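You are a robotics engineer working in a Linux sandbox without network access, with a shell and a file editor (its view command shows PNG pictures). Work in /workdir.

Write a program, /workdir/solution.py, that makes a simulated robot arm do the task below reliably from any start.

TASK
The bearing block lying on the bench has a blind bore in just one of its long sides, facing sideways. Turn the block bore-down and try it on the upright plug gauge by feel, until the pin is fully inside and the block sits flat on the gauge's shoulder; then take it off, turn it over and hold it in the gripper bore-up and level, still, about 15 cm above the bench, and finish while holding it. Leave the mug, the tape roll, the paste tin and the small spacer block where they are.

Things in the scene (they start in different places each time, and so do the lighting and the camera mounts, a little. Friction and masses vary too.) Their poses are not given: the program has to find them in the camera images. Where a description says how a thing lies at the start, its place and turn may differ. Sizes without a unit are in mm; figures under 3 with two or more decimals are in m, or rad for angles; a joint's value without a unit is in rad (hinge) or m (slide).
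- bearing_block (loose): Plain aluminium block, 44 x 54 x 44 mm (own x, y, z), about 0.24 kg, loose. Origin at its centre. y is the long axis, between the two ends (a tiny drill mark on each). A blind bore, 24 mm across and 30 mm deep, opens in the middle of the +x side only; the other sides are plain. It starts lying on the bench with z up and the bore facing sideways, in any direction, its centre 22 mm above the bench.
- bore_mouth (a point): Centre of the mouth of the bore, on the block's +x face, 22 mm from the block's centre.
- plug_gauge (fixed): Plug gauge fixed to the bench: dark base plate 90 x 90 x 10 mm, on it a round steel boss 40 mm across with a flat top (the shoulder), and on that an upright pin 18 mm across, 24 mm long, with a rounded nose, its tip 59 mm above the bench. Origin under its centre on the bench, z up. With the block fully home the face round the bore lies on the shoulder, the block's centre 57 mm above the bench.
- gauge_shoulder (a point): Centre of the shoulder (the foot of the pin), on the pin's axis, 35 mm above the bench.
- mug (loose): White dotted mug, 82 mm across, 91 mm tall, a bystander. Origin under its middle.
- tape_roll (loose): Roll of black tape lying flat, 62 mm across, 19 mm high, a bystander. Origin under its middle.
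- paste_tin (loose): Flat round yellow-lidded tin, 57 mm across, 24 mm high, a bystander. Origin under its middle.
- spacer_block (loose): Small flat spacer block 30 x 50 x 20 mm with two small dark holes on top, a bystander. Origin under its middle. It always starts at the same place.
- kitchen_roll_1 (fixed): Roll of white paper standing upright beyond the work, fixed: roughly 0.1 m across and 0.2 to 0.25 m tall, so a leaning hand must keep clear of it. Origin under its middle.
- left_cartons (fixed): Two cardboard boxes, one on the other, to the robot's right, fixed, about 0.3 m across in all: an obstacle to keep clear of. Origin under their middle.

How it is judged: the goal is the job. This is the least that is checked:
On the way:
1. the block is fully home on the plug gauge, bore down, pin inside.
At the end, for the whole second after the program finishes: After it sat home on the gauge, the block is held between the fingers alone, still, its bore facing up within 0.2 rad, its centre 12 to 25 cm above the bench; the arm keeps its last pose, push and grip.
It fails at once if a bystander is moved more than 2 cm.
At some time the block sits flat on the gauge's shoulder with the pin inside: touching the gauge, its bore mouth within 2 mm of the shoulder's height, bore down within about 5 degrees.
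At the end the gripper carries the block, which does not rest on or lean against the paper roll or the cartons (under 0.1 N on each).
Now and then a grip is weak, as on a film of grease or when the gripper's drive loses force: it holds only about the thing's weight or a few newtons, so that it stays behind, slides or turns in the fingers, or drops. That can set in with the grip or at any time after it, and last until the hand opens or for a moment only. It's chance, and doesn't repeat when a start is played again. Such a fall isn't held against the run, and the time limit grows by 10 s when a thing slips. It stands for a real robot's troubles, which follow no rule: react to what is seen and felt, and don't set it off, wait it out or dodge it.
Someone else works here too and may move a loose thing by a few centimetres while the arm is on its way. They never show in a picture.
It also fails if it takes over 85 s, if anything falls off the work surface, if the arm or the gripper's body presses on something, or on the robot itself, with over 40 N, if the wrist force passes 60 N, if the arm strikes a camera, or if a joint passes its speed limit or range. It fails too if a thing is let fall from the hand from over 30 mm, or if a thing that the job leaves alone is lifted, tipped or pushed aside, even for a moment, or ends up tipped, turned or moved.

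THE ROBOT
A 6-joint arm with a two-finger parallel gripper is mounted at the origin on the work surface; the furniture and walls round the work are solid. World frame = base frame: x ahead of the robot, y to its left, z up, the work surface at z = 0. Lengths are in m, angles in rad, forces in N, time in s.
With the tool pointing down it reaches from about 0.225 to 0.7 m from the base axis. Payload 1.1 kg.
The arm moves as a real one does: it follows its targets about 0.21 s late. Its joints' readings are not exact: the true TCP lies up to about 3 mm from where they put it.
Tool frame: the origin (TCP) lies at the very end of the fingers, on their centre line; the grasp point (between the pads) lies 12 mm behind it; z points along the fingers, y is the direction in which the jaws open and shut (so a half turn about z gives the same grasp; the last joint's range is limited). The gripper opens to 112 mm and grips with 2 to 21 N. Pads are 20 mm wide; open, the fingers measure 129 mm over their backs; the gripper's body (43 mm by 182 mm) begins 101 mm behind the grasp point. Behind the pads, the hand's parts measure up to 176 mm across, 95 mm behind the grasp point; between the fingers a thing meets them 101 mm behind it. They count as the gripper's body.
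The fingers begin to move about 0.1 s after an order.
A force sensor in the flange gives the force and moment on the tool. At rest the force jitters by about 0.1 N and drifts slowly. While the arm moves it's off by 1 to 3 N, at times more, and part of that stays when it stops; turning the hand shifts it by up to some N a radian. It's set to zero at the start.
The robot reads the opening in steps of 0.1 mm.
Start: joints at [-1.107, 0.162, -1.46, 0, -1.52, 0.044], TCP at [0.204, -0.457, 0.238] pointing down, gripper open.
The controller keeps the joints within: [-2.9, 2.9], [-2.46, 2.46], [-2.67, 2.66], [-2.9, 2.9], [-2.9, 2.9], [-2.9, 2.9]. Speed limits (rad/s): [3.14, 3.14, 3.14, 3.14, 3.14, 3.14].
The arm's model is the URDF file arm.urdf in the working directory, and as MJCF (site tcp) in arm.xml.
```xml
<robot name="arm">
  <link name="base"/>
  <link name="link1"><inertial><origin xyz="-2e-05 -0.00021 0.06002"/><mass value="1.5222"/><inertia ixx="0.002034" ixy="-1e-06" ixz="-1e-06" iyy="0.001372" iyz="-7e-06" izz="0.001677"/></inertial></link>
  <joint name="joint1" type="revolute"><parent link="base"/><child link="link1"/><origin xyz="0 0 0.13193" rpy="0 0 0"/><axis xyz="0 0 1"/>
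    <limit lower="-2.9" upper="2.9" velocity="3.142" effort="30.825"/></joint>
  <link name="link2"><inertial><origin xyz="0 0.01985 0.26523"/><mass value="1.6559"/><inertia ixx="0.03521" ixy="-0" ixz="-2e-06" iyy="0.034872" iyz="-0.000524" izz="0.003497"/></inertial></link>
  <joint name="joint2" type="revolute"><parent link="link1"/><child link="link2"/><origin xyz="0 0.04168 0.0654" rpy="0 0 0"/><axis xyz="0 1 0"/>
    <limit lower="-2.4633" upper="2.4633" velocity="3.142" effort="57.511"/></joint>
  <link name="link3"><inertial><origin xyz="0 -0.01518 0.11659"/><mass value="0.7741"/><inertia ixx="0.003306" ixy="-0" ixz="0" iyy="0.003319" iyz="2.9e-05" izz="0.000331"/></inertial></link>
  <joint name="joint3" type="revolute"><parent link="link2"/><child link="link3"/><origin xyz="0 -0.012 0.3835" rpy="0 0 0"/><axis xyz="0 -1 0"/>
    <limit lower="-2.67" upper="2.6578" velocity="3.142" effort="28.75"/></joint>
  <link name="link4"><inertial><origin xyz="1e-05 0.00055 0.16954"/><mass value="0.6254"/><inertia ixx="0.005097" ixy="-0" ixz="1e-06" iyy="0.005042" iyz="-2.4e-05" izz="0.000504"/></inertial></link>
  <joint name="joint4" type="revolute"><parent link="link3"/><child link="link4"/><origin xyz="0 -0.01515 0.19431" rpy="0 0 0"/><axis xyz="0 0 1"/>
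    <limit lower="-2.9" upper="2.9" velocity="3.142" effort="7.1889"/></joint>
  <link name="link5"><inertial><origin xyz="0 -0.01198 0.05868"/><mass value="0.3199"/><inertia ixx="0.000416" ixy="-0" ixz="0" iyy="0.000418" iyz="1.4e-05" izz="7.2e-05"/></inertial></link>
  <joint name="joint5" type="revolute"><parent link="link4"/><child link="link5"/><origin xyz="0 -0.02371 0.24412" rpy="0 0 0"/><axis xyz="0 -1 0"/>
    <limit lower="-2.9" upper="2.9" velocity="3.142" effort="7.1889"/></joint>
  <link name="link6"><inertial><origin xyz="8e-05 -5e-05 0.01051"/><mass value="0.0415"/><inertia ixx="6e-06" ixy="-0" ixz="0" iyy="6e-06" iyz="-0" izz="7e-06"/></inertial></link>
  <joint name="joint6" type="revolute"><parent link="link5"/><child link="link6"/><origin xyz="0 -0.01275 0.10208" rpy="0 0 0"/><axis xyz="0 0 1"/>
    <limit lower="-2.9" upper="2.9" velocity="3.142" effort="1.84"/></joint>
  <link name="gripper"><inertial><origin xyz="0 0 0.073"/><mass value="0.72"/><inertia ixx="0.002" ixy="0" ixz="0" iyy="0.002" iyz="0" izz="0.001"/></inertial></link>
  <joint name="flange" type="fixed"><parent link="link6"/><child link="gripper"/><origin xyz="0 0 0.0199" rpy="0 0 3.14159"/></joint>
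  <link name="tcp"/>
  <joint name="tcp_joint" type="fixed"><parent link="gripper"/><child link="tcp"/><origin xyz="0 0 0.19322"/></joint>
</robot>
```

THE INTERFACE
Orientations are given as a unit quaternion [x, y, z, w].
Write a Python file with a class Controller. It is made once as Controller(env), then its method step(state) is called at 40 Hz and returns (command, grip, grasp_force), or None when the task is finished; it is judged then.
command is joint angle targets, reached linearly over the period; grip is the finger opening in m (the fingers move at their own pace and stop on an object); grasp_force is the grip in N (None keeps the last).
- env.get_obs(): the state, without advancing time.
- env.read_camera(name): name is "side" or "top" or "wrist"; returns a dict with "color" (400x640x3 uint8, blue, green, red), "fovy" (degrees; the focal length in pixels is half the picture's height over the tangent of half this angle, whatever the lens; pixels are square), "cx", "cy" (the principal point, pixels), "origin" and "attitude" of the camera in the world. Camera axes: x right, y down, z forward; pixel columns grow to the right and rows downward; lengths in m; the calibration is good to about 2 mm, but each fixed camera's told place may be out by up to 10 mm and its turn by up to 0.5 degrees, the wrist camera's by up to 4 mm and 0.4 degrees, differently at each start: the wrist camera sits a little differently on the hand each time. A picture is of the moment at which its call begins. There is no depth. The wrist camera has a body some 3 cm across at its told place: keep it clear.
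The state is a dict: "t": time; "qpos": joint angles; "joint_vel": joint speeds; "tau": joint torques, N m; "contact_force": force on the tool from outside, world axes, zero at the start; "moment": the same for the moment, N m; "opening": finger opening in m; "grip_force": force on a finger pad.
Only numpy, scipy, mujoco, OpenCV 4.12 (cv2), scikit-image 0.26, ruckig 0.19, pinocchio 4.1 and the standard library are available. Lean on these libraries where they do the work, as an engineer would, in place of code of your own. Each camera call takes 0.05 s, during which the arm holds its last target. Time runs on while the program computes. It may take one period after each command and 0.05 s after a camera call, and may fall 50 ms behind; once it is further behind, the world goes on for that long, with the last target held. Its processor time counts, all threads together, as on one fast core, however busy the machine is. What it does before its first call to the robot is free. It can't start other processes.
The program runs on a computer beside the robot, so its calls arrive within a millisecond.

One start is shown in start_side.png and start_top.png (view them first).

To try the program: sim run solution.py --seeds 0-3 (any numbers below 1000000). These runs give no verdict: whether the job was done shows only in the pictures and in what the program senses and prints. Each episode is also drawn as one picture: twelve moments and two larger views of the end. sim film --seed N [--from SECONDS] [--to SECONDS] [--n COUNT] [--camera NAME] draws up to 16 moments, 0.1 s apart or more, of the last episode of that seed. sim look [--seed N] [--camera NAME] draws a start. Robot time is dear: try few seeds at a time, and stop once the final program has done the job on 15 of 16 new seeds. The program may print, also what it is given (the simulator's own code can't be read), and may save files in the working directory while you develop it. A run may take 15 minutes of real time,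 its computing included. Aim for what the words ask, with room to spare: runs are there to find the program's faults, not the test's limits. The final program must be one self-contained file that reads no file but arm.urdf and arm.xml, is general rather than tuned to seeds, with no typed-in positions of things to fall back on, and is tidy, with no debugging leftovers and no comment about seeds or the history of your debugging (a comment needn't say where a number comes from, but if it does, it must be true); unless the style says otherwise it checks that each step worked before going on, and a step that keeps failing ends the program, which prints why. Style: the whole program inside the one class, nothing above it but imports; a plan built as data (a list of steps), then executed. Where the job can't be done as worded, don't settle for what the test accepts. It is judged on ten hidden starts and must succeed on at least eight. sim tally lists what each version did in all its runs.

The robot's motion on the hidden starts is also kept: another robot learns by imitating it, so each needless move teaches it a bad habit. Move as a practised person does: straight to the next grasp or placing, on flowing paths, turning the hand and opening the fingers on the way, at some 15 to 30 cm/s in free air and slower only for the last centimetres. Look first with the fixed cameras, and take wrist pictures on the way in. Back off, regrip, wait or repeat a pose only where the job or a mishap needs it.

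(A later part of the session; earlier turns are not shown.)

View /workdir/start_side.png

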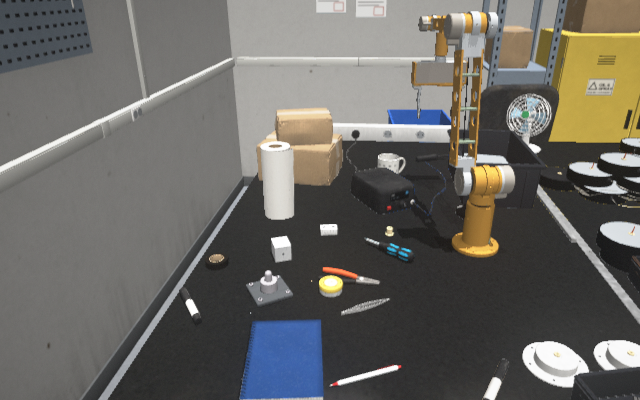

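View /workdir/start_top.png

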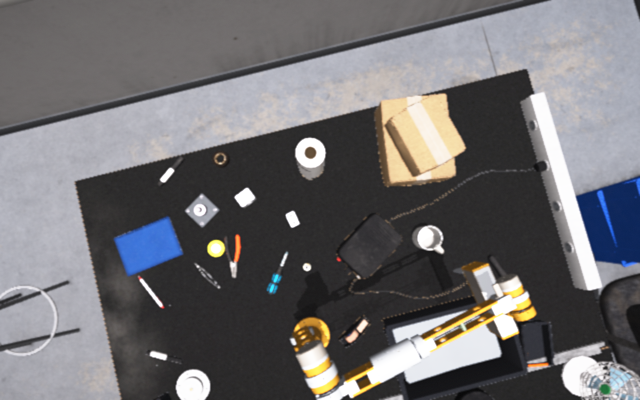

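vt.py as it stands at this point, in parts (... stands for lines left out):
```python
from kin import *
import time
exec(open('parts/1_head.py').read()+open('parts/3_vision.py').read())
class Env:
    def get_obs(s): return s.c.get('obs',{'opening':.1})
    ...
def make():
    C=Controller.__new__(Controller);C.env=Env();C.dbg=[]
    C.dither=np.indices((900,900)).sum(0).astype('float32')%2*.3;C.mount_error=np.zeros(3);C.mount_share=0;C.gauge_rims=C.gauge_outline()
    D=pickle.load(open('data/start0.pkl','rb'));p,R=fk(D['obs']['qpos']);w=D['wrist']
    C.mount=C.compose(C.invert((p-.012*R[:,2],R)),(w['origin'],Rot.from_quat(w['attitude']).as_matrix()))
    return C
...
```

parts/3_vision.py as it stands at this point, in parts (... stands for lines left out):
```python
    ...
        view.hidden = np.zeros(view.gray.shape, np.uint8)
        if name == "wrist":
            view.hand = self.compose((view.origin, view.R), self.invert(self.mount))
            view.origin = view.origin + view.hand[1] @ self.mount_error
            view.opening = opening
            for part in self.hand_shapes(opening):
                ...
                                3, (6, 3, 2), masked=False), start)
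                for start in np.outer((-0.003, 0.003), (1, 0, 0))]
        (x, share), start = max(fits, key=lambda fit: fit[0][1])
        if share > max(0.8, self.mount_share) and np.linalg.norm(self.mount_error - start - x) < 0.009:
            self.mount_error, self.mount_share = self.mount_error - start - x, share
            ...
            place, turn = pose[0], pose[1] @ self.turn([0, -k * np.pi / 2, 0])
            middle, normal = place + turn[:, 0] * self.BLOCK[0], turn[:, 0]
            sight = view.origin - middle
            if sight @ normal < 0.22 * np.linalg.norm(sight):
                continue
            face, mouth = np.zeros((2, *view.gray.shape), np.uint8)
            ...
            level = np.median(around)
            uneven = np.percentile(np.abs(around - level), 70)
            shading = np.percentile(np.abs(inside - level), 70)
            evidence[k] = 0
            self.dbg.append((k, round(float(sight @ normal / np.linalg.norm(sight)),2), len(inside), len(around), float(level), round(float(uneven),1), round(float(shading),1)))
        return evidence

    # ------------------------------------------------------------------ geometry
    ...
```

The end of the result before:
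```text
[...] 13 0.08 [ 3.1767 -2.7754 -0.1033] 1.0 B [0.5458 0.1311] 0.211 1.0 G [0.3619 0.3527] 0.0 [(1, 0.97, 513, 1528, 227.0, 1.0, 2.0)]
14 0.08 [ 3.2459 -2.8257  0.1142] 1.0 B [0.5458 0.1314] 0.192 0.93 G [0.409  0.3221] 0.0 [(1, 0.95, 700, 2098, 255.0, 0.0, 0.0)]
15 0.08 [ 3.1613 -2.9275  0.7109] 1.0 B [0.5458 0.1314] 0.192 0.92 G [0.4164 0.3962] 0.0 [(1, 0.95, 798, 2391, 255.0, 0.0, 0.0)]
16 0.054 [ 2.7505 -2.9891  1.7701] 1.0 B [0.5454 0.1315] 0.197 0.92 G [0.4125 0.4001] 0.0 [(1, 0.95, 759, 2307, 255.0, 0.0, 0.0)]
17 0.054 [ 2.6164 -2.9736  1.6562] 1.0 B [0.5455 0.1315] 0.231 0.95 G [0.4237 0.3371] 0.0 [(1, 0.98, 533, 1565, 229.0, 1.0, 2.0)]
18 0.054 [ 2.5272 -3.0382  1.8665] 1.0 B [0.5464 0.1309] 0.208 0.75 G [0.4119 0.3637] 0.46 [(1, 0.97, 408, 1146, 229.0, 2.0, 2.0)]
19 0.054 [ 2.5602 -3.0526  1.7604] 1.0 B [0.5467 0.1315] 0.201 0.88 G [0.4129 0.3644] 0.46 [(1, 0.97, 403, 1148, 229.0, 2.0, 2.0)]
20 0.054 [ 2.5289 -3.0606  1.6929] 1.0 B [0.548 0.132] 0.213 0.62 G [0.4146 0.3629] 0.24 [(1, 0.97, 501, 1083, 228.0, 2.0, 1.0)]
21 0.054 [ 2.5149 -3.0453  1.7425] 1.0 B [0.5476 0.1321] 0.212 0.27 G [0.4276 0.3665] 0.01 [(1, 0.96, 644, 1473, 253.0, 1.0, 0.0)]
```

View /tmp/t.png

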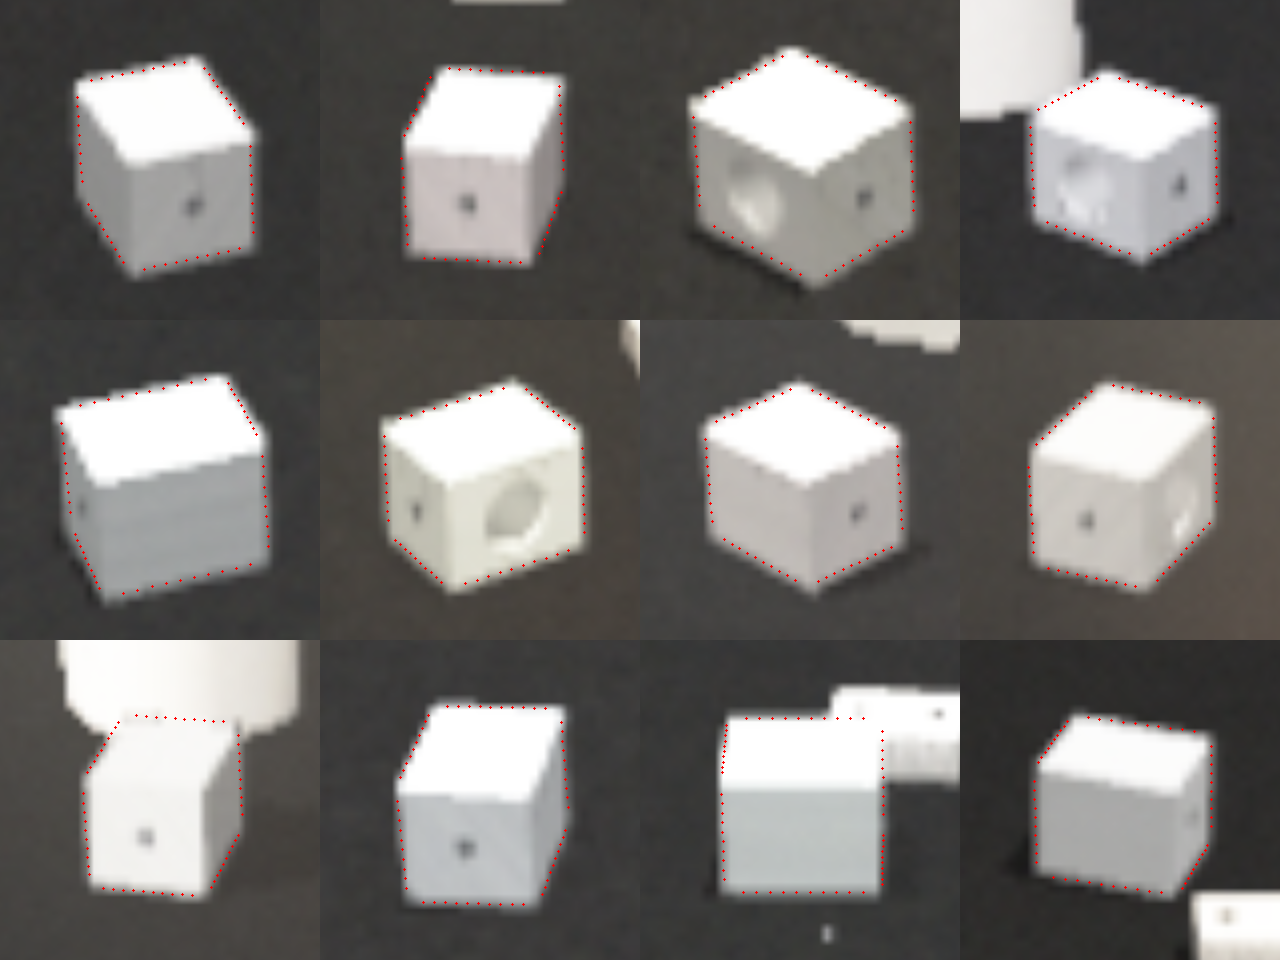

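```bash
cd /workdir; python - <<'E'
s=open('parts/3_vision.py').read()
a=s.index("            evidence[k] = 0\n");b=s.index("        return evidence")
s=s[:a]+"""            burnt_out = level > 250 and (normal[2] < 0.7 or slant > 0.92)
            if uneven < 6 and shading > max(8, 3 * uneven):
                evidence[k] = 5 if slant > 0.28 else 2
            elif uneven < 6 and shading < 4 and not burnt_out:
                evidence[k] = -4 if slant > 0.28 else -1
"""+s[b:]
s=s.replace("""            if sight @ normal < 0.22 * np.linalg.norm(sight):""","""            slant = sight @ normal / np.linalg.norm(sight)
            if slant < 0.2:""")
open('parts/3_vision.py','w').write(s)
E
cat > parts/2_main.py <<'E'
    def __init__(self, env):
        self.env = env
        self.arm = mujoco.MjModel.from_xml_path("arm.xml")
        self.arm_data = mujoco.MjData(self.arm)
        self.ruckig = ruckig.Ruckig(1)
        self.gauge_rims = self.gauge_outline()
        self.dither = (np.indices((900, 900)).sum(0) % 2 * 0.3).astype(np.float32)

        self.state = env.get_obs()
        self.q = np.array(self.state["qpos"])
        self.opening, self.clock, self.clock_read = self.FULL_OPENING, 0.0, self.state["t"]
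        self.base, self.strokes = self.coordinates(self.q), []
        self.forces = deque(maxlen=8)

        shot = env.read_camera("wrist")
        self.mount = self.compose(self.invert(self.forward(self.q)),
                                  (np.array(shot["origin"]), Rotation.from_quat(shot["attitude"]).as_matrix()))
        self.mount_error, self.mount_share = np.zeros(3), 0.0

        self.world = None  # collision model, built from the top picture
        self.block = None  # the block's pose while it is not in the hand
        self.block_seen = -np.inf  # when the wrist camera last saw it
        self.last_place = None
        self.odds = np.zeros(4)  # log odds of the bore being in its +x, +z, -x, -z side
        self.held = None  # the block's pose in the hand
        self.width = 0.0  # the opening with the block in the hand
        self.gauge_weight = 0.0
        self.gauged = self.finished = False
        self.program = self.run()

    def step(self, state):
        self.state = state
        self.forces.append(np.array(state["contact_force"]))
        if next(self.program, "ended") == "ended":
            return None
        now = self.env.get_obs()["t"]
        self.clock += np.clip(now - self.clock_read, self.PERIOD, 3 * self.PERIOD)
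        self.clock_read = now
        self.q = self.joints(self.path_at(self.strokes, self.clock), self.q)
        return self.q.copy(), self.opening, self.GRIP_FORCE

    # ------------------------------------------------------------------ the plan

    def run(self):
        """Make a plan and carry it out; after a mishap, plan afresh from how things are."""
        failures = Counter()
        while not self.finished:
            doing = "make_plan"
            try:
                for action, *arguments in self.make_plan():
                    doing = action.__name__
                    yield from action(*arguments)
            except self.Mishap as why:
                self.halt()
                failures[doing] += 1
                print(f"{self.state['t']:.1f} s, {doing}: {why}")
                if failures[doing] > 4 or self.state["t"] > 80:
                    print(f"Giving up: {doing} keeps failing.")
                    yield from self.settle()
                    return
                yield

    def make_plan(self):
        """The list of steps, each (action, arguments...), that leads on from the present state."""
        if self.world is None:
            return [(self.look_round,)]
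        if self.held is not None:
            if self.on_gauge(self.compose(self.hand(), self.held)):
                return [(self.release,)]
            return [(self.lay_down, self.choose_rest(self.held, self.q)), (self.release,)]
        if self.block is None:
            return [(self.find_block,)]
        if not self.bore_known():
            return [(self.inspect, self.choose_viewpoint(self.block[0], self.doubtful_side()))]
        job = self.choose_job()
        if job is None:
            grip, rest = self.choose_regrip()
            return [(self.reach, grip), (self.grip, grip), (self.lay_down, rest), (self.release,)]
        grip, seat = job
        gauging = [] if self.gauged else [(self.carry_to_gauge, seat), (self.seat,)]
        return [(self.reach, grip), (self.grip, grip), *gauging, (self.turn_over,), (self.hold,)]

    def grips(self, block, leans, axes=(1, 2)):
        """Ways to grip a standing block across level axes, as poses of the block in the hand.

        A positive lean tips the fingertips away from the wrist camera's side.
        """
        for lean, back, axis, side in itertools.product(leans, (0.0, 0.006), axes, (1, -1)):
            jaws = side * block[1][:, axis]
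            if abs(jaws[2]) < 0.5:
                down = jaws * jaws[2] - self.UP
                fingers = self.turn(-np.radians(lean) * jaws) @ down / np.linalg.norm(down)
                hand = np.c_[np.cross(jaws, fingers), jaws, fingers]
                yield np.array([0, 0, back]), hand.T @ block[1]

    def grip_opening(self, held):
        return 2 * np.abs(held[1][1]) @ self.BLOCK

    def grip_joints(self, block, held, near=None):
        """Joint angles that take a grip with the open hand clear of everything, or None."""
        q = self.inverse(self.compose(block, self.invert(held)), near)
        opening = self.grip_opening(held) + 2 * self.FINGER_ROOM
        return q if q is not None and self.intrusion(q, opening) == 0 else None

    def useful_grips(self, block):
        """Grips, best first, that serve for all that is left of the job."""
        bore_z = block[1][2, 0]
        if self.gauged:
            leans = (8, -8, 25, -25, 45, -45) if bore_z > 0.7 else (-25, -40, -10, 8, 25, 40, 82, 78, 86)
        else:
            leans = (8, 12, 5, 15, 82, 78, 86)
        for held in self.grips(block, leans):
            bore_out, bore_along = -held[1][0, 0], held[1][2, 0]
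            if bore_along < 0.3 and (self.gauged or (bore_out > 0 and bore_along > 0.03)):
                yield held

    def choose_job(self):
        """The grip and the joint angles on the gauge that do the job in one go, or None."""
        for held in self.useful_grips(self.block):
            q = self.grip_joints(self.block, held)
            if q is None or self.approach(q, held) is None:
                continue
            if self.gauged:
                if self.choose_display(held, q) is not None:
                    return held, None
            elif (seat := self.choose_seat(held, q)) is not None:
                return held, seat
        return None

    def headings(self, held, place, bore, offsets):
        """Hand poses that hold the block at a place, its bore along `bore`, heading about outwards."""
        jaws = held[1][:, np.abs(held[1][1]).argmax()]
        local = np.c_[held[1][:, 0], jaws, np.cross(held[1][:, 0], jaws)]
        turn = np.c_[bore, [0, 1, 0], np.cross(bore, [0, 1, 0])] @ local.T
        outwards = np.arctan2(place[1], place[0]) + np.pi * (turn[0, 2] < 0)
        for offset in offsets:
            hand = self.turn(self.UP * (outwards + offset)) @ turn
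            yield place - hand @ held[0], hand

    def nearest_first(self, poses, start):
        """The joint angles of those poses that can be reached, least motion from `start` first."""
        options = [q for q in map(self.inverse, poses) if q is not None]
        return sorted(options, key=lambda q: self.effort(start, q))

    def choose_seat(self, held, start):
        """Joint angles with the block home on the gauge, from which it can also be turned over."""
        home = self.gauge[0] + self.UP * self.HOME_Z
        poses = self.headings(held, home, -self.UP, (-0.6, -0.4, -0.2, 0, 0.2, 0.4, 0.6))
        opening = self.grip_opening(held)
        for q in self.nearest_first(poses, start):
            if self.intrusion(q, opening) == 0 and self.choose_display(held, q) is not None \
                    and self.gauge_route(q, held, start) is not None:
                return q
        return None

    def choose_display(self, held, start):
        """A route from `start` to holding the block bore-up, over bare bench if that is near."""
        place = self.compose(self.forward(start), held)[0]
        lift = self.shifted(start, self.UP * max(self.CARRY_Z + 0.015 - place[2], 0))
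        spots = self.bare_spots(place, 0.05)[:3] + [place]
        for spot in spots if lift is not None else ():
            poses = self.headings(held, np.r_[spot[:2], self.SHOW_Z], self.UP, (-0.7, -0.5, -0.3, 0, 0.3, 0.5, 0.7))
            for q in self.nearest_first(poses, start)[:3]:
                route = self.route([(lift, 0.12, 0.0)], q, [], self.grip_opening(held), held, start)
                if route is not None:
                    return route
        return None

    def choose_rest(self, held, start, limit=np.inf):
        """Joint angles that lay the block on bare bench, so that it can be gripped usefully."""
        block = self.compose(self.forward(start), held)
        bore_aim = np.arctan2(*block[0][1::-1]) + np.pi + np.array([0, 0.7, -0.7, 1.4, -1.4, 2.1, -2.1, 2.5, -2.5])
        jaw_axis = np.abs(held[1][1]).argmax()
        up_axis = 2 if jaw_axis < 2 else 1
        options = []
        for spot in self.bare_spots(block[0], 0.06)[:3]:
            for aim, side in itertools.product(bore_aim, (1, -1)):
                bore, up = np.array([np.cos(aim), np.sin(aim), 0]), side * self.UP
                turn = np.c_[bore, np.cross(up, bore), up] if up_axis == 2 else np.c_[bore, up, np.cross(bore, up)]
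                rest = (np.r_[spot[:2], self.BLOCK[up_axis]], turn)
                if (turn @ held[1].T)[2, 2] < -0.1 and (q := self.grip_joints(rest, held)) is not None:
                    options.append((self.effort(start, q), q, rest))
        best = None
        for cost, q, rest in sorted(options, key=lambda option: option[0]):
            if cost > limit:
                break
            onward = (self.grip_joints(rest, grip) for grip in itertools.islice(self.useful_grips(rest), 3))
            onward = next((joints for joints in onward if joints is not None), None)
            if onward is not None and cost + self.effort(q, onward) < limit \
                    and self.rest_route(q, held, start) is not None:
                best, limit = q, cost + self.effort(q, onward)
        return best

    def choose_regrip(self):
        """A grip and the joint angles at which to lay the block down for a better one."""
        upright = abs(self.block[1][2, 0]) > 0.7
        leans = (40, -40, 55, -55) if upright else (0, 20, -20, 40, -40)
        for axes in ((1, 2), (0,)):
            options = [(self.effort(self.q, q) + 2 * (1 + self.forward(q)[1][2, 2]) + 100 * held[0][2], q, held)
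                       for held in self.grips(self.block, leans, axes)
                       if (q := self.grip_joints(self.block, held)) is not None]
            for _, q, held in sorted(options, key=lambda option: option[0]):
                if self.approach(q, held) is not None and (rest := self.choose_rest(held, q)) is not None:
                    return held, rest
        self.block = None
        raise self.Mishap("there is no clear way to grip the block where it lies")

    def choose_viewpoint(self, place, facing):
        """A route to where the wrist camera looks down at a place from about the side `facing`."""
        level = self.turn(self.UP * np.arctan2(place[1], place[0])) @ np.diag([1.0, -1.0, -1.0])
        aim = level @ self.mount[1] @ [0, -0.1, 1]
        poses = []
        for distance, swing in itertools.product((0.36, 0.42), (0, 0.5, -0.5)):
            sight = -0.52 * self.turn(self.UP * swing) @ facing - 0.854 * self.UP
            turn = self.turn(np.cross(aim / np.linalg.norm(aim), sight)) @ level
            poses.append((place - distance * sight - turn @ self.mount[0], turn))
        for q in self.nearest_first(poses, self.q):
            route = self.route(self.way_out(), q, [], self.opening)
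            if route is not None:
                return route
        raise self.Mishap("there is no clear way to a view of the block")

    def bore_known(self):
        """Whether one side stands out as the bore's; if so, make it the block's +x side."""
        second, first = np.sort(self.odds)[-2:]
        if first - second < 3:
            return False
        k = self.odds.argmax()
        self.block = (self.block[0], self.block[1] @ self.turn([0, -k * np.pi / 2, 0]))
        self.odds = np.roll(self.odds, -k)
        return True

    def doubtful_side(self):
        """The level direction from which to see the side most likely to hold the bore."""
        place, turn = self.block
        inwards = -np.r_[place[:2], 0] / np.linalg.norm(place[:2])
        normals = np.array([turn[:, 0], turn[:, 2], -turn[:, 0], -turn[:, 2]])
        normal = normals[np.argmax(self.odds + 1.5 * normals @ inwards - 100 * (normals[:, 2] < -0.7))]
        return inwards if normal[2] > 0.7 else np.r_[normal[:2], 0] / np.linalg.norm(normal[:2])

    def on_gauge(self, block):
        """Whether the block is bore-down with the pin in its bore."""
        offset = block[0] - self.gauge[0]
        return np.linalg.norm(offset[:2]) < 0.012 and offset[2] < self.HOME_Z + 0.018 and block[1][2, 0] < -0.9

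    # ------------------------------------------------------------------ the steps

    def look_round(self):
        """Find the block, the gauge and the obstacles with the fixed cameras."""
        top, side = self.picture("top"), self.picture("side")
        middle, square = np.r_[top.origin[:2], 0], np.eye(3)
        block, block_share = self.locate_anywhere(top, [(middle + self.UP * self.BLOCK[2], square)], 0.5)
        _, gauge = self.search(top, self.spun((middle, square), np.arange(6) * np.pi / 12), self.gauge_sketch, 0.5)
        self.gauge, gauge_share = self.locate_gauge(top, [gauge], 0.015)
        roll_score, roll = self.search(top, [(middle + self.UP * self.ROLL_HEIGHT, square)], self.roll_sketch, 0.4)
        if min(block_share, gauge_share, roll_score) < 0.55:
            raise self.Mishap("the top picture does not show the block, the gauge and the paper roll")
        self.block, self.top_gauge, self.top_block = block, self.gauge[0], block[0]
        self.odds = np.array([0.0, -50.0, 0.0, -50.0])
        self.read_sides(side)
        self.build_world(top, roll[0])
        yield

    def inspect(self, route):
        """Move towards a viewpoint until the wrist camera shows which side has the bore."""
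        self.follow(route)
        while True:
            arrived = self.time_left() < -self.LAG
            yield from self.wait(0.3)
            self.observe()
            if self.bore_known():
                return
            if arrived:
                if self.clock - self.block_seen > 1.0:
                    self.lose_block(self.block[0])
                raise self.Mishap("the bore is not to be seen from here")

    def reach(self, held):
        """Bring the open fingers round the block, keeping it in sight on the way in."""
        q = self.grip_joints(self.block, held)
        route = self.approach(q, held)
        self.opening = self.grip_opening(held) + 2 * self.FINGER_ROOM
        self.follow(route[:-1])
        way_in = self.coordinates(q) - self.goal()
        descending = False
        while not descending or self.time_left() > 0.5:
            yield from self.wait(0.25 if descending else np.clip(self.time_left() - 0.45, 0.1, 0.45))
            self.observe()
            if self.odds.argmax() != 0:
                raise self.Mishap("the bore is on another side")
            aimed = self.grip_joints(self.block, held, q)
            change = None if aimed is None else self.coordinates(aimed) - self.coordinates(q)
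            if change is None or np.linalg.norm(change[:3]) > (0.008 if descending else 0.06):
                raise self.Mishap("the block has been moved")
            self.push(change, 0.2, self.clock, min(self.time_left(), 1.0) - 0.3)
            q = aimed
            if not descending and self.time_left() < 0.55:
                if self.clock - self.block_seen < 0.6:
                    self.push(way_in, 0.15, self.clock)
                    descending = True
                elif self.time_left() < -0.8:
                    self.lose_block(self.block[0])
                    raise self.Mishap("the block is not where it was")
        tare = self.felt()
        while self.time_left() > -0.1:
            if np.linalg.norm(self.felt(2) - tare) > 12:
                self.lose_block(self.block[0])
                raise self.Mishap("the fingers met something on the way in")
            yield

    def grip(self, held):
        """Close on the block and check the width and the force of the grip."""
        self.opening, width, openings = 0.0, self.grip_opening(held), deque(maxlen=3)
        deadline = self.clock + 1.5
        while self.clock < deadline:
            yield
            openings.append(self.state["opening"])
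            if self.state["grip_force"] > 0.7 * self.GRIP_FORCE and len(openings) == 3 and np.ptp(openings) < 3e-4:
                break
        if abs(openings[-1] - width) > 0.003 or self.clock >= deadline:
            self.opening = width + 2 * self.FINGER_ROOM
            if abs(openings[-1] - width) > 0.003:
                self.lose_block(self.block[0])
            yield from self.wait(0.45)
            raise self.Mishap(f"a poor grip, {openings[-1] * 1e3:.1f} mm wide")
        self.width, self.held, self.block = openings[-1], held, None
        self.held_look = self.locate_in_hand(self.picture("wrist"), held)

    def carry_to_gauge(self, seat):
        """Lift the block and swing it bore-down to just above the pin."""
        route = self.gauge_route(seat, self.held, self.q)
        if route is None:
            raise self.Mishap("the way to the gauge is blocked")
        self.follow(route)
        self.aim = self.compose(self.forward(seat), self.held)[0]
        while self.time_left() > 0.3:
            yield from self.carry(min(0.45, self.time_left() - 0.28))
            error = (self.gauge[0] - self.aim) * [1, 1, 0]
            self.push(self.parallel(route[-1][0], error), 0.1, self.clock, min(self.time_left(), 1.0) - 0.3)
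            self.aim = self.aim + error

    def seat(self):
        """Lower the block over the pin, giving way to sideways forces, until it bears on the shoulder."""
        height = yield from self.lower(self.HOME_Z, self.PIN_TIP_Z + self.BLOCK[0] + 0.004)
        yield from self.carry(0.15)
        if height > self.HOME_Z + 0.006:
            raise self.Mishap("the block stopped short of the shoulder")
        self.gauged = True

    def turn_over(self):
        """Lift the block straight off and turn it bore-up."""
        route = self.choose_display(self.held, self.q)
        if route is None:
            raise self.Mishap("the block cannot be turned over in this grip")
        self.follow(route)
        while self.time_left() > 0:
            yield from self.carry(min(0.6, self.time_left() + self.PERIOD))

    def hold(self):
        """Come to rest and check that the block is still in the hand, bore-up."""
        yield from self.carry(0.45)
        if self.compose(self.hand(), self.held)[1][2, 0] < np.cos(0.1):
            raise self.Mishap("the bore is not level")
        self.finished = True
        print(f"{self.state['t']:.1f} s: the block went home on the gauge and is held bore-up.")

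    def lay_down(self, q):
        """Carry the block to a bare spot and lower it until it bears on the bench."""
        route = None if q is None else self.rest_route(q, self.held, self.q)
        if route is None:
            raise self.Mishap("there is no clear way to lay the block down")
        self.follow(route)
        while self.time_left() > 0.3:
            yield from self.carry(min(0.45, self.time_left() - 0.28))
        yield from self.lower(self.compose(self.forward(q), self.held)[0][2], 0.0)

    def release(self):
        """Open the fingers round the block where it stands."""
        yield from self.settle()
        place, turn = self.compose(self.hand(), self.held)
        up = turn[:, np.abs(turn[2]).argmax()]
        up = up * np.sign(up[2])
        turn = Rotation.align_vectors([self.UP], [up])[0].as_matrix() @ turn
        height = self.HOME_Z if self.on_gauge((place, turn)) else np.abs(turn[2]) @ self.BLOCK
        self.block, self.held = (np.r_[place[:2], height], turn), None
        self.opening = self.width + 2 * self.FINGER_ROOM
        yield from self.wait(0.35)
        if self.state["opening"] < self.width + 0.004:
            raise self.Mishap("the fingers did not open")

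    def find_block(self):
        """Look for a block that has got away, moving the hand to a view of its last place."""
        inwards = -np.r_[self.last_place[:2], 0] / np.linalg.norm(self.last_place[:2])
        self.follow(self.choose_viewpoint(np.r_[self.last_place[:2], 0.03], inwards))
        yield from self.wait(0.5)
        self.opening = self.FULL_OPENING
        yield from self.wait(self.time_left() + self.LAG)
        for name in ("wrist", "top"):
            view = self.picture(name)
            place = self.last_place * [1, 1, 0]
            block, share = self.locate_anywhere(view, [(place + self.UP * self.BLOCK[2], np.eye(3))], 0.25)
            if share > 0.6:
                self.block, self.odds = block, np.zeros(4)
                self.observe()
                self.read_sides(self.picture("side"))
                return
        raise self.Mishap("the block is not to be seen")

    # ------------------------------------------------------------------ parts of steps

    def wait(self, seconds):
        end = self.clock + seconds
        yield
        while self.clock < end:
            yield

    def settle(self):
        yield from self.wait(self.time_left() + self.LAG)

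    def felt(self, samples=8):
        return np.mean(list(self.forces)[-samples:], 0)

    def lose_block(self, place):
        self.block, self.held, self.last_place = None, None, place

    def check_grip(self):
        if self.state["opening"] < self.width - 0.004:
            self.lose_block(self.compose(self.hand(), self.held)[0])
            raise self.Mishap("the block has left the fingers")

    def carry(self, seconds):
        """Move on with the block for a while, feeling the grip, then look at it."""
        for _ in self.wait(seconds):
            self.check_grip()
            yield
        view = self.picture("wrist")
        self.locate_in_hand(view, self.held)
        if not self.gauged:
            self.paint(view.hidden, self.project(view, self.transform(
                self.compose(view.hand, self.held), self.corners(self.BLOCK + 0.002))), 1)
            self.observe_gauge(view)

    def lower(self, floor, wary):
        """Lower the block until it bears on something; returns the height of its centre then."""
        tare, speed = None, 0.0
        while True:
            self.check_grip()
            height = self.compose(self.hand(), self.held)[0][2]
            ordered = self.goal()[2] + (self.forward(self.q)[1] @ self.held[0])[2]
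            if tare is None and height < max(wary, floor + 0.008):
                tare = self.felt(4)
            force = np.zeros(3) if tare is None else self.felt(2) - tare
            if force[2] > 6:
                return height
            if ordered < floor - 0.008:
                raise self.Mishap("nothing was felt under the block")
            wanted = 0.01 if ordered < floor + 0.004 else 0.025 if ordered < wary else 0.05
            speed += np.clip(wanted - speed, -0.01, 0.005)
            sideways = np.linalg.norm(force[:2])
            give = force[:2] / max(sideways, 1e-6) * min(max(sideways - 2, 0) * 0.003, 0.015)
            self.base = self.base + self.parallel(self.q, np.r_[give, -speed] * self.PERIOD)
            yield

    def locate_anywhere(self, view, stances, radius):
        """The block, in any of these stances and any heading, within `radius` of their place."""
        turns = np.arange(12) * np.pi / 12
        finds = []
        for stance in stances:
            _, rough = self.search(view, self.spun(stance, turns), self.block_sketch, radius)
            finds.append(self.locate_block(view, self.spun(rough, turns - np.pi / 2), 0.015))
        return max(finds, key=lambda find: find[1])

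    def read_sides(self, view):
        """Weigh what a fixed camera shows of the block's sides."""
        pose, share = self.locate_block(view, self.spun(self.block, (-0.1, 0, 0.1)), 0.05)
        if share > 0.6:
            self.odds += self.face_evidence(view, pose)

    def observe(self):
        """Take a wrist picture and update the block, its bore and the gauge from it."""
        view = self.picture("wrist")
        if self.mount_share < 1 and view.opening > 0.07:
            self.calibrate_mount(view)
        self.observe_gauge(view)
        if self.in_sight(view, self.transform(self.block, self.corners(self.BLOCK))).mean() < 0.3:
            return
        pose, share = self.locate_block(view, self.spun(self.block, np.arange(-5, 6) * 0.25), 0.075)
        if share < 0.6:
            return
        change = pose[0] - self.block[0]
        spin = np.arcsin((pose[1] @ self.block[1].T)[1, 0])
        if self.block_seen == -np.inf and self.gauge_weight == 0 and np.linalg.norm(change) < 0.025:
            self.move_world(change)
        self.odds += self.face_evidence(view, pose)
        if np.linalg.norm(change) < 0.003 and abs(spin) < 0.06 and self.clock - self.block_seen < 1:
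            pose = self.slide(self.block, [*change[:2] * 0.6, spin * 0.5 * 0.05])
        self.block, self.block_seen = pose, self.clock

    def observe_gauge(self, view):
        """Refine the gauge's place; near, full views count the most."""
        visible = self.in_sight(view, self.transform(self.gauge, self.gauge_rims[:, 0])).mean()
        if visible < 0.6:
            return
        pose, share = self.locate_gauge(view, [self.gauge], 0.01 if self.gauge_weight else 0.03)
        if share > max(0.42, 0.55 * visible):
            weight = share ** 2 / np.linalg.norm(view.origin - pose[0]) ** 4
            self.gauge_weight += weight
            self.gauge = (self.gauge[0], pose[1])
            self.move_world((pose[0] - self.gauge[0]) * weight / self.gauge_weight)

    def locate_in_hand(self, view, held):
        def place(x):
            return self.compose(view.hand, (held[0] + [x[0], 0, x[1]], self.turn([0, x[2] / 0.03, 0]) @ held[1]))
        x, share = self.fit_edges(view, lambda pose: self.block_outline(view, pose, True), place, 3, (8, 4, 2, 2),
                                  signed=False, masked=False)
        return x, share

    # ------------------------------------------------------------------ routes

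    def way_out(self):
        """The leg, if one is needed, that draws the hand back from a low place."""
        q = self.joints(self.goal(self.halted()), self.q)
        place, turn = self.forward(q)
        near = self.last_place if self.block is None else self.block[0]
        if place[2] > 0.09 or np.linalg.norm((place - near)[:2]) > 0.06:
            return []
        back = self.shifted(q, -0.06 * turn[:, 2] + 0.01 * self.UP)
        return [] if back is None else [(back, 0.18, 0.0)]

    def approach(self, q, held):
        """The route to a grip, its last leg straight along the fingers."""
        stand_off = self.shifted(q, -0.09 * self.forward(q)[1][:, 2])
        if stand_off is None:
            return None
        opening = self.grip_opening(held) + 2 * self.FINGER_ROOM
        return self.route(self.way_out(), stand_off, [(q, 0.15, 0.55)], opening)

    def gauge_route(self, seat, held, start):
        lift = self.shifted(start, self.UP * (self.CARRY_Z - self.forward(start)[0][2]))
        hover = self.shifted(seat, self.UP * (self.HOVER_Z - self.HOME_Z))
        if lift is None or hover is None:
            return None
        return self.route([(lift, 0.2, 0.0)], hover, [], self.grip_opening(held), held, start)

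    def rest_route(self, rest, held, start):
        for height in (0.05, self.CARRY_Z):
            rise = height - self.forward(start)[0][2]
            lift = self.shifted(start, self.UP * max(rise, 0))
            above = self.shifted(rest, self.UP * (height - self.forward(rest)[0][2]))
            low = self.shifted(rest, self.UP * 0.018)
            if lift is not None and above is not None and low is not None:
                route = self.route([(lift, 0.2, 0.0)], above, [(low, 0.18, 0.5)], self.grip_opening(held), held, start)
                if route is not None:
                    return route
        return None

    def route(self, first, target, last, opening, held=None, start=None):
        """Legs (joints, speed, seconds of overlap with the leg before) that are clear, or None.

        Between the first and last legs the hand goes straight to `target`, or else in a bow.
        """
        strokes = self.halted() if start is None else [self.standing(self.coordinates(start) - self.base)]
        start = self.q if start is None else start
        origin, end = self.coordinates(first[-1][0] if first else start), self.coordinates(target)
        inwards = -np.r_[end[:2], 0] / np.linalg.norm(end[:2])
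        allowed = self.intrusion(start, opening, held) + 5e-4
        if self.intrusion(target, opening, held) > 0:
            return None
        for up, towards, share in ((0, 0, 0), (0.03, 0.08, 0.7), (0.07, 0, 0.5), (0.12, 0.08, 0.85), (0.12, 0.08, 0.3)):
            legs = [(target, 0.27, 0.45 if first else 0.0)]
            if share:
                bow = origin + share * (end - origin) + np.r_[up * self.UP + towards * inwards, 0, 0, 0]
                legs = [(self.joints(bow, start + share * (target - start)), *legs[0][1:]), (target, 0.27, 0.6)]
            legs = first + legs + last
            if self.is_clear(self.extended(strokes, legs), start, opening, held, allowed):
                return legs
        return None

    def is_clear(self, strokes, q, opening, held, allowed):
        for time in np.arange(self.clock, self.clock + self.time_left(strokes), 0.1):
            x = self.path_at(strokes, time)
            q = self.joints(x, q)
            if np.linalg.norm(self.forward(q)[0] - x[:3]) > 0.002 or self.intrusion(q, opening, held) > allowed:
                return False
        return True

    # ------------------------------------------------------------------ motion
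    # The ordered path is a sum of smooth straight strokes that overlap in time. Its coordinates
    # are the grasp point and the three wrist angles, which pass wrist singularities untroubled.

    def stroke(self, change, speed, start, least=0.0):
        length = max(np.linalg.norm(change[:3]) / speed, np.abs(change[3:]).max() / 1.5,
                     abs(change[4]) / 1.1, least, 1e-4)
        order = ruckig.InputParameter(1)
        order.target_position = [length]
        return SimpleNamespace(start=start, rate=change / length, profile=self.profile(order))

    def standing(self, change):
        return self.stroke(change, 1.0, -1e3)

    def profile(self, order):
        order.max_velocity, order.max_acceleration, order.max_jerk = [1.0], [3.0], [15.0]
        profile = ruckig.Trajectory(1)
        self.ruckig.calculate(order, profile)
        return profile

    def path_at(self, strokes, time):
        return self.base + sum(s.rate * s.profile.at_time(min(max(time - s.start, 0), s.profile.duration))[0][0]
                               for s in strokes)

    def goal(self, strokes=None):
        return self.path_at(self.strokes if strokes is None else strokes, np.inf)

    def time_left(self, strokes=None):
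        strokes = self.strokes if strokes is None else strokes
        return max([s.start + s.profile.duration - self.clock for s in strokes], default=0.0)

    def extended(self, strokes, legs):
        strokes, end = list(strokes), self.clock
        for q, speed, overlap in legs:
            start = max(end - overlap, self.clock)
            strokes.append(self.stroke(self.coordinates(q) - self.goal(strokes), speed, start))
            end = start + strokes[-1].profile.duration
        return strokes

    def halted(self):
        """The strokes as they would be if the motion were braked now."""
        done, braking = np.zeros(6), []
        for s in self.strokes:
            if self.clock >= s.start + s.profile.duration:
                done += s.rate * s.profile.at_time(s.profile.duration)[0][0]
            elif self.clock > s.start:
                order = ruckig.InputParameter(1)
                order.control_interface = ruckig.ControlInterface.Velocity
                order.current_position, order.current_velocity, order.current_acceleration = \
                    s.profile.at_time(self.clock - s.start)
                braking.append(SimpleNamespace(start=self.clock, rate=s.rate, profile=self.profile(order)))
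        return [self.standing(done)] + braking

    def halt(self):
        self.strokes = self.halted()

    def follow(self, legs):
        self.strokes = self.extended(self.halted(), legs)

    def push(self, change, speed, start, least=0.0):
        if np.abs(change).max() > 1e-5:
            self.strokes.append(self.stroke(change, speed, start, least if least > 0.3 else 0.0))

    # ------------------------------------------------------------------ kinematics

    def forward(self, q):
        self.arm_data.qpos[:] = q
        mujoco.mj_kinematics(self.arm, self.arm_data)
        turn = self.arm_data.site_xmat[0].reshape(3, 3).copy()
        return self.arm_data.site_xpos[0] - self.GRASP_DEPTH * turn[:, 2], turn

    def hand(self):
        return self.forward(self.state["qpos"])

    def jacobian(self, q):
        """The hand's pose and its Jacobian."""
        pose, rows = self.forward(q), np.zeros((6, 6))
        mujoco.mj_comPos(self.arm, self.arm_data)
        mujoco.mj_jac(self.arm, self.arm_data, rows[:3], rows[3:], pose[0], self.arm.nbody - 1)
        return pose, rows

    def coordinates(self, q):
        return np.r_[self.forward(q)[0], q[3:]]

    def joints(self, x, near):
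        """The joint angles for path coordinates."""
        q = np.r_[near[:3], x[3:]]
        for _ in range(8):
            (place, _), rows = self.jacobian(q)
            if np.abs(x[:3] - place).max() < 2e-5:
                break
            q[:3] += np.linalg.solve(rows[:3, :3], x[:3] - place).clip(-0.3, 0.3)
        return q.clip(-self.JOINT_LIMIT - 0.02, self.JOINT_LIMIT + 0.02)

    def parallel(self, q, shift):
        """The change of path coordinates for a small shift of the hand without turning."""
        return np.r_[shift, np.linalg.lstsq(self.jacobian(q)[1], np.r_[shift, 0, 0, 0], rcond=0.01)[0][3:]]

    def shifted(self, q, shift):
        place, turn = self.forward(q)
        moved = self.inverse((place + shift, turn), q)
        return moved if moved is not None and np.abs(moved - q).max() < 0.8 else None

    def first_guess(self, pose):
        """Elbow-up joint angles for a pose, leaving out the arm's sideways offsets."""
        links = self.arm.body_pos[1:, 2]
        upper, fore = links[2], links[3] + links[4]
        wrist = pose[0] - (links[5] + links[6] + self.arm.site_pos[0, 2] - self.GRASP_DEPTH) * pose[1][:, 2]
        out, up = np.hypot(*wrist[:2]), wrist[2] - links[0] - links[1]
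        bend = np.arccos(np.clip((out ** 2 + up ** 2 - upper ** 2 - fore ** 2) / (2 * upper * fore), -1, 1))
        lean = np.arctan2(out, up) - np.arctan2(fore * np.sin(bend), upper + fore * np.cos(bend))
        q = np.array([np.arctan2(wrist[1], wrist[0]), lean, -bend, 0, 0, 0])
        rest = self.forward(q)[1].T @ pose[1]
        side = 1 if rest[0, 2] >= 0 else -1
        q[3:] = (np.arctan2(side * rest[1, 2], side * rest[0, 2]), side * np.arccos(np.clip(rest[2, 2], -1, 1)),
                 np.arctan2(side * rest[2, 1], -side * rest[2, 0]))
        return q

    def inverse(self, pose, near=None):
        """Joint angles within their limits for a hand pose, or None."""
        q = self.first_guess(pose) if near is None else near.copy()
        for _ in range(15):
            (place, turn), rows = self.jacobian(q)
            error = np.r_[pose[0] - place, cv2.Rodrigues(pose[1] @ turn.T)[0].ravel()]
            if np.abs(error).max() < 1e-4:
                q = (q + np.pi) % (2 * np.pi) - np.pi if near is None else q
                return q if np.all(np.abs(q) < self.JOINT_LIMIT - 0.04 * (near is None)) else None
            change = np.linalg.solve(rows.T @ rows + 1e-5 * np.eye(6), rows.T @ error)
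            q += change * min(1.0, 0.5 / np.abs(change).max())
        return None

    @staticmethod
    def effort(start, end):
        return np.abs(end - start) @ [1.5, 1.0, 1.0, 0.6, 0.6, 0.4]

    # ------------------------------------------------------------------ obstacles

    def build_world(self, top, roll):
        """Map the bare bench, and build a collision model of the padded arm and all that is in its way."""
        geom, spec = mujoco.mjtGeom, mujoco.MjSpec.from_file("arm.xml")
        arm, load = dict(contype=1, conaffinity=0), dict(contype=2, conaffinity=0)
        spec.body("link4").add_geom(type=geom.mjGEOM_CAPSULE, size=[0.05, 0, 0], fromto=[0, 0, 0, 0, 0, 0.2], **arm)
        spec.body("link5").add_geom(type=geom.mjGEOM_CAPSULE, size=[0.042, 0, 0], fromto=[0, 0.03, 0, 0, -0.03, 0], **arm)
        spec.body("link5").add_geom(type=geom.mjGEOM_CAPSULE, size=[0.042, 0, 0],
                                    fromto=[0, -0.013, 0, 0, -0.013, 0.11], **arm)
        hand, grasp = spec.body("gripper"), self.arm.site_pos[0] - self.GRASP_DEPTH * self.UP
        hand.add_geom(type=geom.mjGEOM_BOX, size=[0.035, 0.105, 0.052], pos=grasp - [0, 0, 0.135], **arm)
        hand.add_geom(type=geom.mjGEOM_SPHERE, size=[0.032, 0, 0], pos=grasp + self.mount[0], **arm)
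        for side in (-1, 1):
            finger = hand.add_body(pos=grasp)
            finger.add_joint(type=mujoco.mjtJoint.mjJNT_SLIDE, axis=[0, side, 0])
            finger.add_geom(type=geom.mjGEOM_BOX, size=[0.013, 0.006, 0.021], pos=[0, side * 0.006, -0.007], **arm)
            finger.add_geom(type=geom.mjGEOM_BOX, size=[0.017, 0.011, 0.035], pos=[0, side * 0.011, -0.06], **arm)
        block = spec.worldbody.add_body()
        block.add_freejoint()
        block.add_geom(name="block", type=geom.mjGEOM_BOX, size=self.BLOCK + 0.002, **load)
        scene = spec.worldbody.add_body(mocap=True)
        spec.worldbody.add_geom(type=geom.mjGEOM_PLANE, size=[1, 1, 1], contype=0, conaffinity=1)

        def obstacle(kind, place, half, heading=0.0):
            scene.add_geom(type=kind, size=half, pos=[*place[:2], 0], contype=0, conaffinity=3,
                           quat=[np.cos(heading / 2), 0, 0, np.sin(heading / 2)])

        obstacle(geom.mjGEOM_CYLINDER, roll, [self.ROLL_RADIUS, 0.25, 0])
        obstacle(geom.mjGEOM_BOX, self.gauge[0], self.PLATE * [1, 1, 2], np.arctan2(*self.gauge[1][1::-1, 0]))
        obstacle(geom.mjGEOM_CYLINDER, self.gauge[0], [self.BOSS_RADIUS, self.SHOULDER_Z, 0])
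        obstacle(geom.mjGEOM_CYLINDER, self.gauge[0], [self.PIN_RADIUS + 0.003, self.PIN_TIP_Z + 0.004, 0])

        brightest = top.color.max(2)
        things = (brightest > np.percentile(brightest[::4, ::4], 20) + 50).astype(np.uint8)
        self.paint(things, self.project(top, self.transform(self.block, self.corners(self.BLOCK + 0.008))), 0)
        taken = things.copy()
        self.paint(things, self.project(top, self.transform(self.gauge, self.corners(self.PLATE + 0.008))), 0)
        self.paint(things, self.project(top, np.r_[[*roll[:2], 0] + self.circle(0.065, 0), roll + self.circle(0.065, 0)]), 0)
        hue, saturation, _ = cv2.split(cv2.cvtColor(top.color, cv2.COLOR_BGR2HSV))
        cardboard = things & (hue > 8) & (hue < 28) & (saturation > 45) & (saturation < 160)
        cardboard = cv2.morphologyEx(cardboard, cv2.MORPH_OPEN, np.ones((11, 11)))
        for mask, height, areas in ((things, 0.026, (12, 3500)), (cardboard, 0.28, (500, 15000))):
            for contour in cv2.findContours(mask, cv2.RETR_LIST, cv2.CHAIN_APPROX_SIMPLE)[0]:
                points = self.unproject(top, contour[:, 0], height / 2)[:, :2]
                place, size, degrees = cv2.minAreaRect(points.astype(np.float32))
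                if areas[0] < cv2.contourArea(contour) < areas[1] and 0.15 < np.hypot(*place) < 0.85 and place[0] > 0.1:
                    u, v = np.round(contour[:, 0].mean(0)).astype(int)
                    ring = not mask[v, u] and max(size) < 0.055  # of the black tape only the core shows
                    half = np.full(2, 0.031) if ring else np.array(size) / 2 + 0.001
                    obstacle(geom.mjGEOM_CYLINDER if ring else geom.mjGEOM_BOX, place,
                             [half[0], 0.02, 0] if ring else [*half, height], np.radians(degrees))
                    if ring:
                        self.paint(taken, self.project(top, [*place, 0] + self.circle(0.031, 0.01)), 1)
        self.top, self.room = top, cv2.distanceTransform(1 - taken, cv2.DIST_L2, 5) * top.origin[2] / top.focal
        self.world = spec.compile()
        self.world_data = mujoco.MjData(self.world)

    def move_world(self, shift):
        """Shift all that the top camera has placed by what the wrist camera finds it is out."""
        self.world_data.mocap_pos[0, :2] += shift[:2]
        self.gauge = (self.gauge[0] + shift * [1, 1, 0], self.gauge[1])
        if self.block is not None and self.block_seen == -np.inf:
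            self.block = (self.block[0] + shift * [1, 1, 0], self.block[1])

    def bare_spots(self, place, room):
        """Spots near a place with this much bare bench all round, nearest first and well apart."""
        grid = np.mgrid[-0.2:0.201:0.02, -0.2:0.201:0.02].reshape(2, -1).T
        spots = np.c_[place[:2] + grid, np.zeros(len(grid))]
        u, v = self.project(self.top, spots - self.world_data.mocap_pos[0]).T
        bare = map_coordinates(self.room, [v, u], order=1)
        reach = np.linalg.norm(spots, axis=1)
        cost = np.linalg.norm(grid, axis=1) + 5 * np.maximum(room - bare, 0)
        chosen = []
        for k in np.argsort(cost)[:80]:
            if 0.4 < reach[k] < 0.66 and all(np.linalg.norm(spots[k] - spot) > 0.05 for spot in chosen):
                chosen.append(spots[k])
        return chosen

    def intrusion(self, q, opening, held=None):
        """How deep the padded arm, and the block if it is held, reach into anything."""
        place, turn = (self.UP * 5, np.eye(3)) if held is None else self.compose(self.forward(q), held)
        data = self.world_data
        data.qpos[:6], data.qpos[6:8], data.qpos[8:11] = q, opening / 2, place
        mujoco.mju_mat2Quat(data.qpos[11:15], turn.ravel())
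        mujoco.mj_kinematics(self.world, data)
        mujoco.mj_collision(self.world, data)
        return -min(data.contact.dist.min(initial=0.0), 0.0)

E
cat > dbg.py <<'E'


import pickle, time, os
_C = Controller
class Controller(_C):
    def __init__(s, env):
        s.pics=[];s.log=[];s.notes=[];s.slow=[]
        rc=env.read_camera
        class E:
            def get_obs(e): return env.get_obs()
            def read_camera(e,n):
                o=env.get_obs();c=rc(n);s.pics.append(dict(c,name=n,obs=o,held=getattr(s,'held',None),block=getattr(s,'block',None),gauge=getattr(s,'gauge',None),me=getattr(s,'mount_error',None)));return c
        _C.__init__(s,E())
    def make_plan(s):
        t=time.process_time();p=_C.make_plan(s)
        print(f"{s.state['t']:.2f} plan",[a[0].__name__ for a in p],f"{time.process_time()-t:.3f}s",np.round(s.odds), None if s.block is None else (s.block[0].round(3),s.block[1][:,0].round(2)));return p
    def step(s,st):
        t=time.process_time()
        try: r=_C.step(s,st)
        except Exception:
            import traceback;print(traceback.format_exc());r=None
        t=time.process_time()-t
        if t>.06: s.slow.append((round(st['t'],1),round(t,2)))
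        g=s.program.gi_yieldfrom
        s.log.append((st,r,g.__name__ if g else '',s.held))
        if r is None:
            k=len([f for f in os.listdir('data') if f.startswith('run')]);pickle.dump((s.pics,s.log),open(f'data/run{k}.pkl','wb'));print('saved',k,'slow',s.slow,'mount',(s.mount_error*1e3).round(1),'gw',round(s.gauge_weight))
        return r
E
cat > build.sh <<'E'
cat parts/1_head.py parts/2_main.py parts/3_vision.py > solution.py; cat solution.py dbg.py > dev.py
E
sh build.sh
cat > plantest.py <<'E'
from kin import *
import time,sys
exec(open('solution.py').read())
D=pickle.load(open('data/start0.pkl','rb'))
class Env:
    def __init__(s,i): s.i=i
    def get_obs(s): return D['obs']
    def read_camera(s,n): return D[n] if n=='wrist' else dict(D[n],color=cv2.imread(f"pics/look_{s.i+(2 if n=='top' else 14)}.png"))
if __name__=='__main__':
  for i in range(12):
    C=Controller(Env(i));t=time.time();list(C.look_round());b=C.block;print(i+3,b[0],C.gauge[0],C.world.ngeom,C.odds,round(time.time()-t,2));out=[]
    for a in np.arange(24)*np.pi/12:
        C.block=(b[0],C.turn([0,0,a])@b[1]);C.odds=np.array([9,0,0,0.]);t=time.time()
        try:
            p=C.make_plan();h=p[0][1];o=('D' if len(p)>4 else 'R')+f"{np.degrees(np.arcsin(h[1][2,0])):.0f}"+'xyz'[np.abs(h[1][1]).argmax()]+str(len(C.approach(C.grip_joints(C.block,h),h)))
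        except C.Mishap as e: o='X'
        out.append(o+f':{(time.time()-t)*1e3:.0f}')
    print('   ',' '.join(out))
E
python plantest.py
```

```text
3 [0.4592 0.2576 0.022 ] [0.508  0.4334 0.    ] 31 [ -1. -54.   0. -50.] 0.07
    D8y2:15 D8y2:14 D8y2:14 D8y2:14 D8y2:13 D8y2:14 D8y2:14 D8y2:14 D8y2:14 D8y2:14 D8y2:14 D8y2:14 D8y2:14 D8y2:14 D8y2:14 D8y2:14 D8y2:14 D8y2:14 D8y2:14 D8y2:14 D8y2:14 D8y2:14 D12y2:14 R-20y2:26
4 [0.5006 0.2292 0.022 ] [0.5034 0.4041 0.    ] 31 [  0. -54.   0. -50.] 0.07
    R0y2:25 R0y2:25 D8y2:13 D8y2:13 D8y3:17 D8y3:17 D8y3:17 D8y2:13 D8y2:13 D8y3:17 D8y3:17 D8y2:14 D8y3:18 D8y3:17 D8y3:17 D8y3:17 D8y3:17 D8y2:14 D8y2:14 D8y2:14 D8y2:14 D8y2:14 D8y2:14 D8y2:14
5 [0.4472 0.326  0.022 ] [0.4989 0.436  0.    ] 34 [  5. -54.   0. -50.] 0.07
    D8y2:15 D8y2:14 D8y2:14 D8y2:14 D8y2:14 D8y2:14 D8y2:14 D8y2:14 D8y2:14 D8y2:15 D8y2:14 D8y2:14 D8y2:14 D8y2:14 D8y2:14 D8y2:14 D8y2:14 D8y2:14 D8y2:14 D8y2:14 D8y2:14 D12y2:15 R0y2:25 D8y2:14
6 [0.5191 0.1158 0.022 ] [0.4454 0.3989 0.    ] 33 [  5. -54.   0. -50.] 0.07
    R-20y3:38 R-20y3:29 R0y3:49 R0y3:24 R0y3:28 R0y3:28 R0y2:24 R-20y2:26 R-20y2:26 R-40y2:31 R0x3:39 R40y3:33 R20y3:33 D8y3:33 D8y3:17 D8y3:17 D8y2:13 D8y2:13 D8y2:13 D8y2:13 R20y2:23 R40y2:27 R0x3:35 R-40y3:38
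7 [0.5045 0.3704 0.022 ] [0.5779 0.4617 0.    ] 33 [ -4. -54.   0. -50.] 0.07
    D8y2:16 D8y2:15 D8y2:15 D8y2:15 D8y2:15 D8y2:15 D8y2:15 D8y2:14 D8y2:15 D8y2:14 D8y2:14 D8y2:14 D8y2:14 D8y2:14 D8y2:14 D8y2:14 D8y2:14 R0y2:27 R0y2:27 D8y2:14 D8y2:14 D8y2:14 D8y2:14 D8y2:15
8 [0.4441 0.2256 0.022 ] [0.4594 0.394  0.    ] 33 [  5. -54.   0. -50.] 0.07
    D8y2:14 D8y2:14 D8y2:13 D8y2:14 D8y2:14 D8y2:14 D8y2:14 D8y2:13 D8y2:13 D8y2:14 D8y2:13 D8y2:13 D8y2:13 D8y2:14 D8y2:13 D8y2:13 R-20y2:26 R-20y2:25 D8y2:14 D8y2:13 D8y2:14 D8y2:14 D8y2:14 D8y2:14
9 [0.5798 0.1968 0.022 ] [0.4529 0.3295 0.    ] 31 [ -4. -54.   0. -50.] 0.07
    D8y3:25 D8y3:25 D8y3:25 D5y3:40 D8y3:25 D8y3:21 D8y3:26 D5y3:66 D8y3:35 D8y3:24 D8y3:24 D8y3:24 D8y3:24 D8y3:24 D8y3:17 D8y3:17 D8y3:17 D8y3:17 D8y3:17 D8y3:16 R0y3:37 R0y3:37 D8y3:24 D5y3:63
10 [0.4784 0.2424 0.022 ] [0.5718 0.4254 0.    ] 32 [  0. -54.   5. -50.] 0.07
    D8y2:14 D12y2:14 R0y2:25 D8y2:13 D8y2:13 D8y2:13 D8y2:13 D8y2:13 D8y2:13 D8y2:14 D8y2:14 D8y2:13 D8y2:14 D8y2:14 D8y2:13 D8y2:13 D8y2:14 D8y2:13 D8y2:13 D8y2:14 D8y2:13 D8y2:13 D8y2:14 D8y2:14
11 [0.5423 0.1429 0.022 ] [0.4078 0.3844 0.    ] 32 [  0. -54.   0. -50.] 0.07
    R0x3:39 R0x3:37 R0x3:55 R-40y3:62 R-20y3:45 R-20y3:71 R0y3:36 R0y3:36 R0y3:38 R0y3:36 R0y3:29 R-20y2:24 R0x3:41 R0x3:40 R0x3:54 R40y3:91 D15y3:78 D8y3:24 D8y3:24 D8y3:24 D8y3:17 D8y3:17 D8y3:17 D15y2:15
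12 [0.5863 0.2794 0.022 ] [0.5323 0.4534 0.    ] 32 [  0. -54.   0. -50.] 0.07
    R0y3:31 R0y3:30 D8y3:17 D8y3:18 D8y3:18 D8y3:18 D8y3:17 D8y3:17 D8y3:18 D8y2:14 D8y3:18 D8y3:18 D8y3:25 D8y3:25 D8y3:25 D8y3:18 D8y3:18 D8y3:17 D8y3:17 D8y3:17 D8y3:17 D8y3:17 D8y3:17 D8y2:14
13 [0.4445 0.1638 0.022 ] [0.4893 0.3888 0.    ] 30 [ -4. -54.   0. -50.] 0.07
    D8y2:14 D8y2:13 D8y2:13 D8y2:13 D8y2:13 D8y2:13 D8y2:13 D8y2:13 D8y2:13 D8y2:13 D8y2:13 D8y2:13 D8y2:13 D8y2:13 D8y2:13 D8y2:13 D8y2:13 D8y2:13 R-20y2:26 D15y2:14 D8y2:13 D8y2:13 D8y2:13 D8y2:13
14 [0.4205 0.0935 0.022 ] [0.5723 0.3733 0.    ] 34 [ -4. -54.   0. -50.] 0.06
    D8y2:13 D8y2:13 D8y2:13 D8y2:13 D8y2:13 D8y2:13 D8y2:13 D8y2:13 D8y2:13 D8y2:13 D8y2:13 D8y2:13 D8y2:13 D8y2:13 D8y2:13 D8y2:13 D8y2:13 D8y2:13 D15y2:14 R0y2:25 D8y2:13 D8y2:13 D8y2:13 D8y2:13
```

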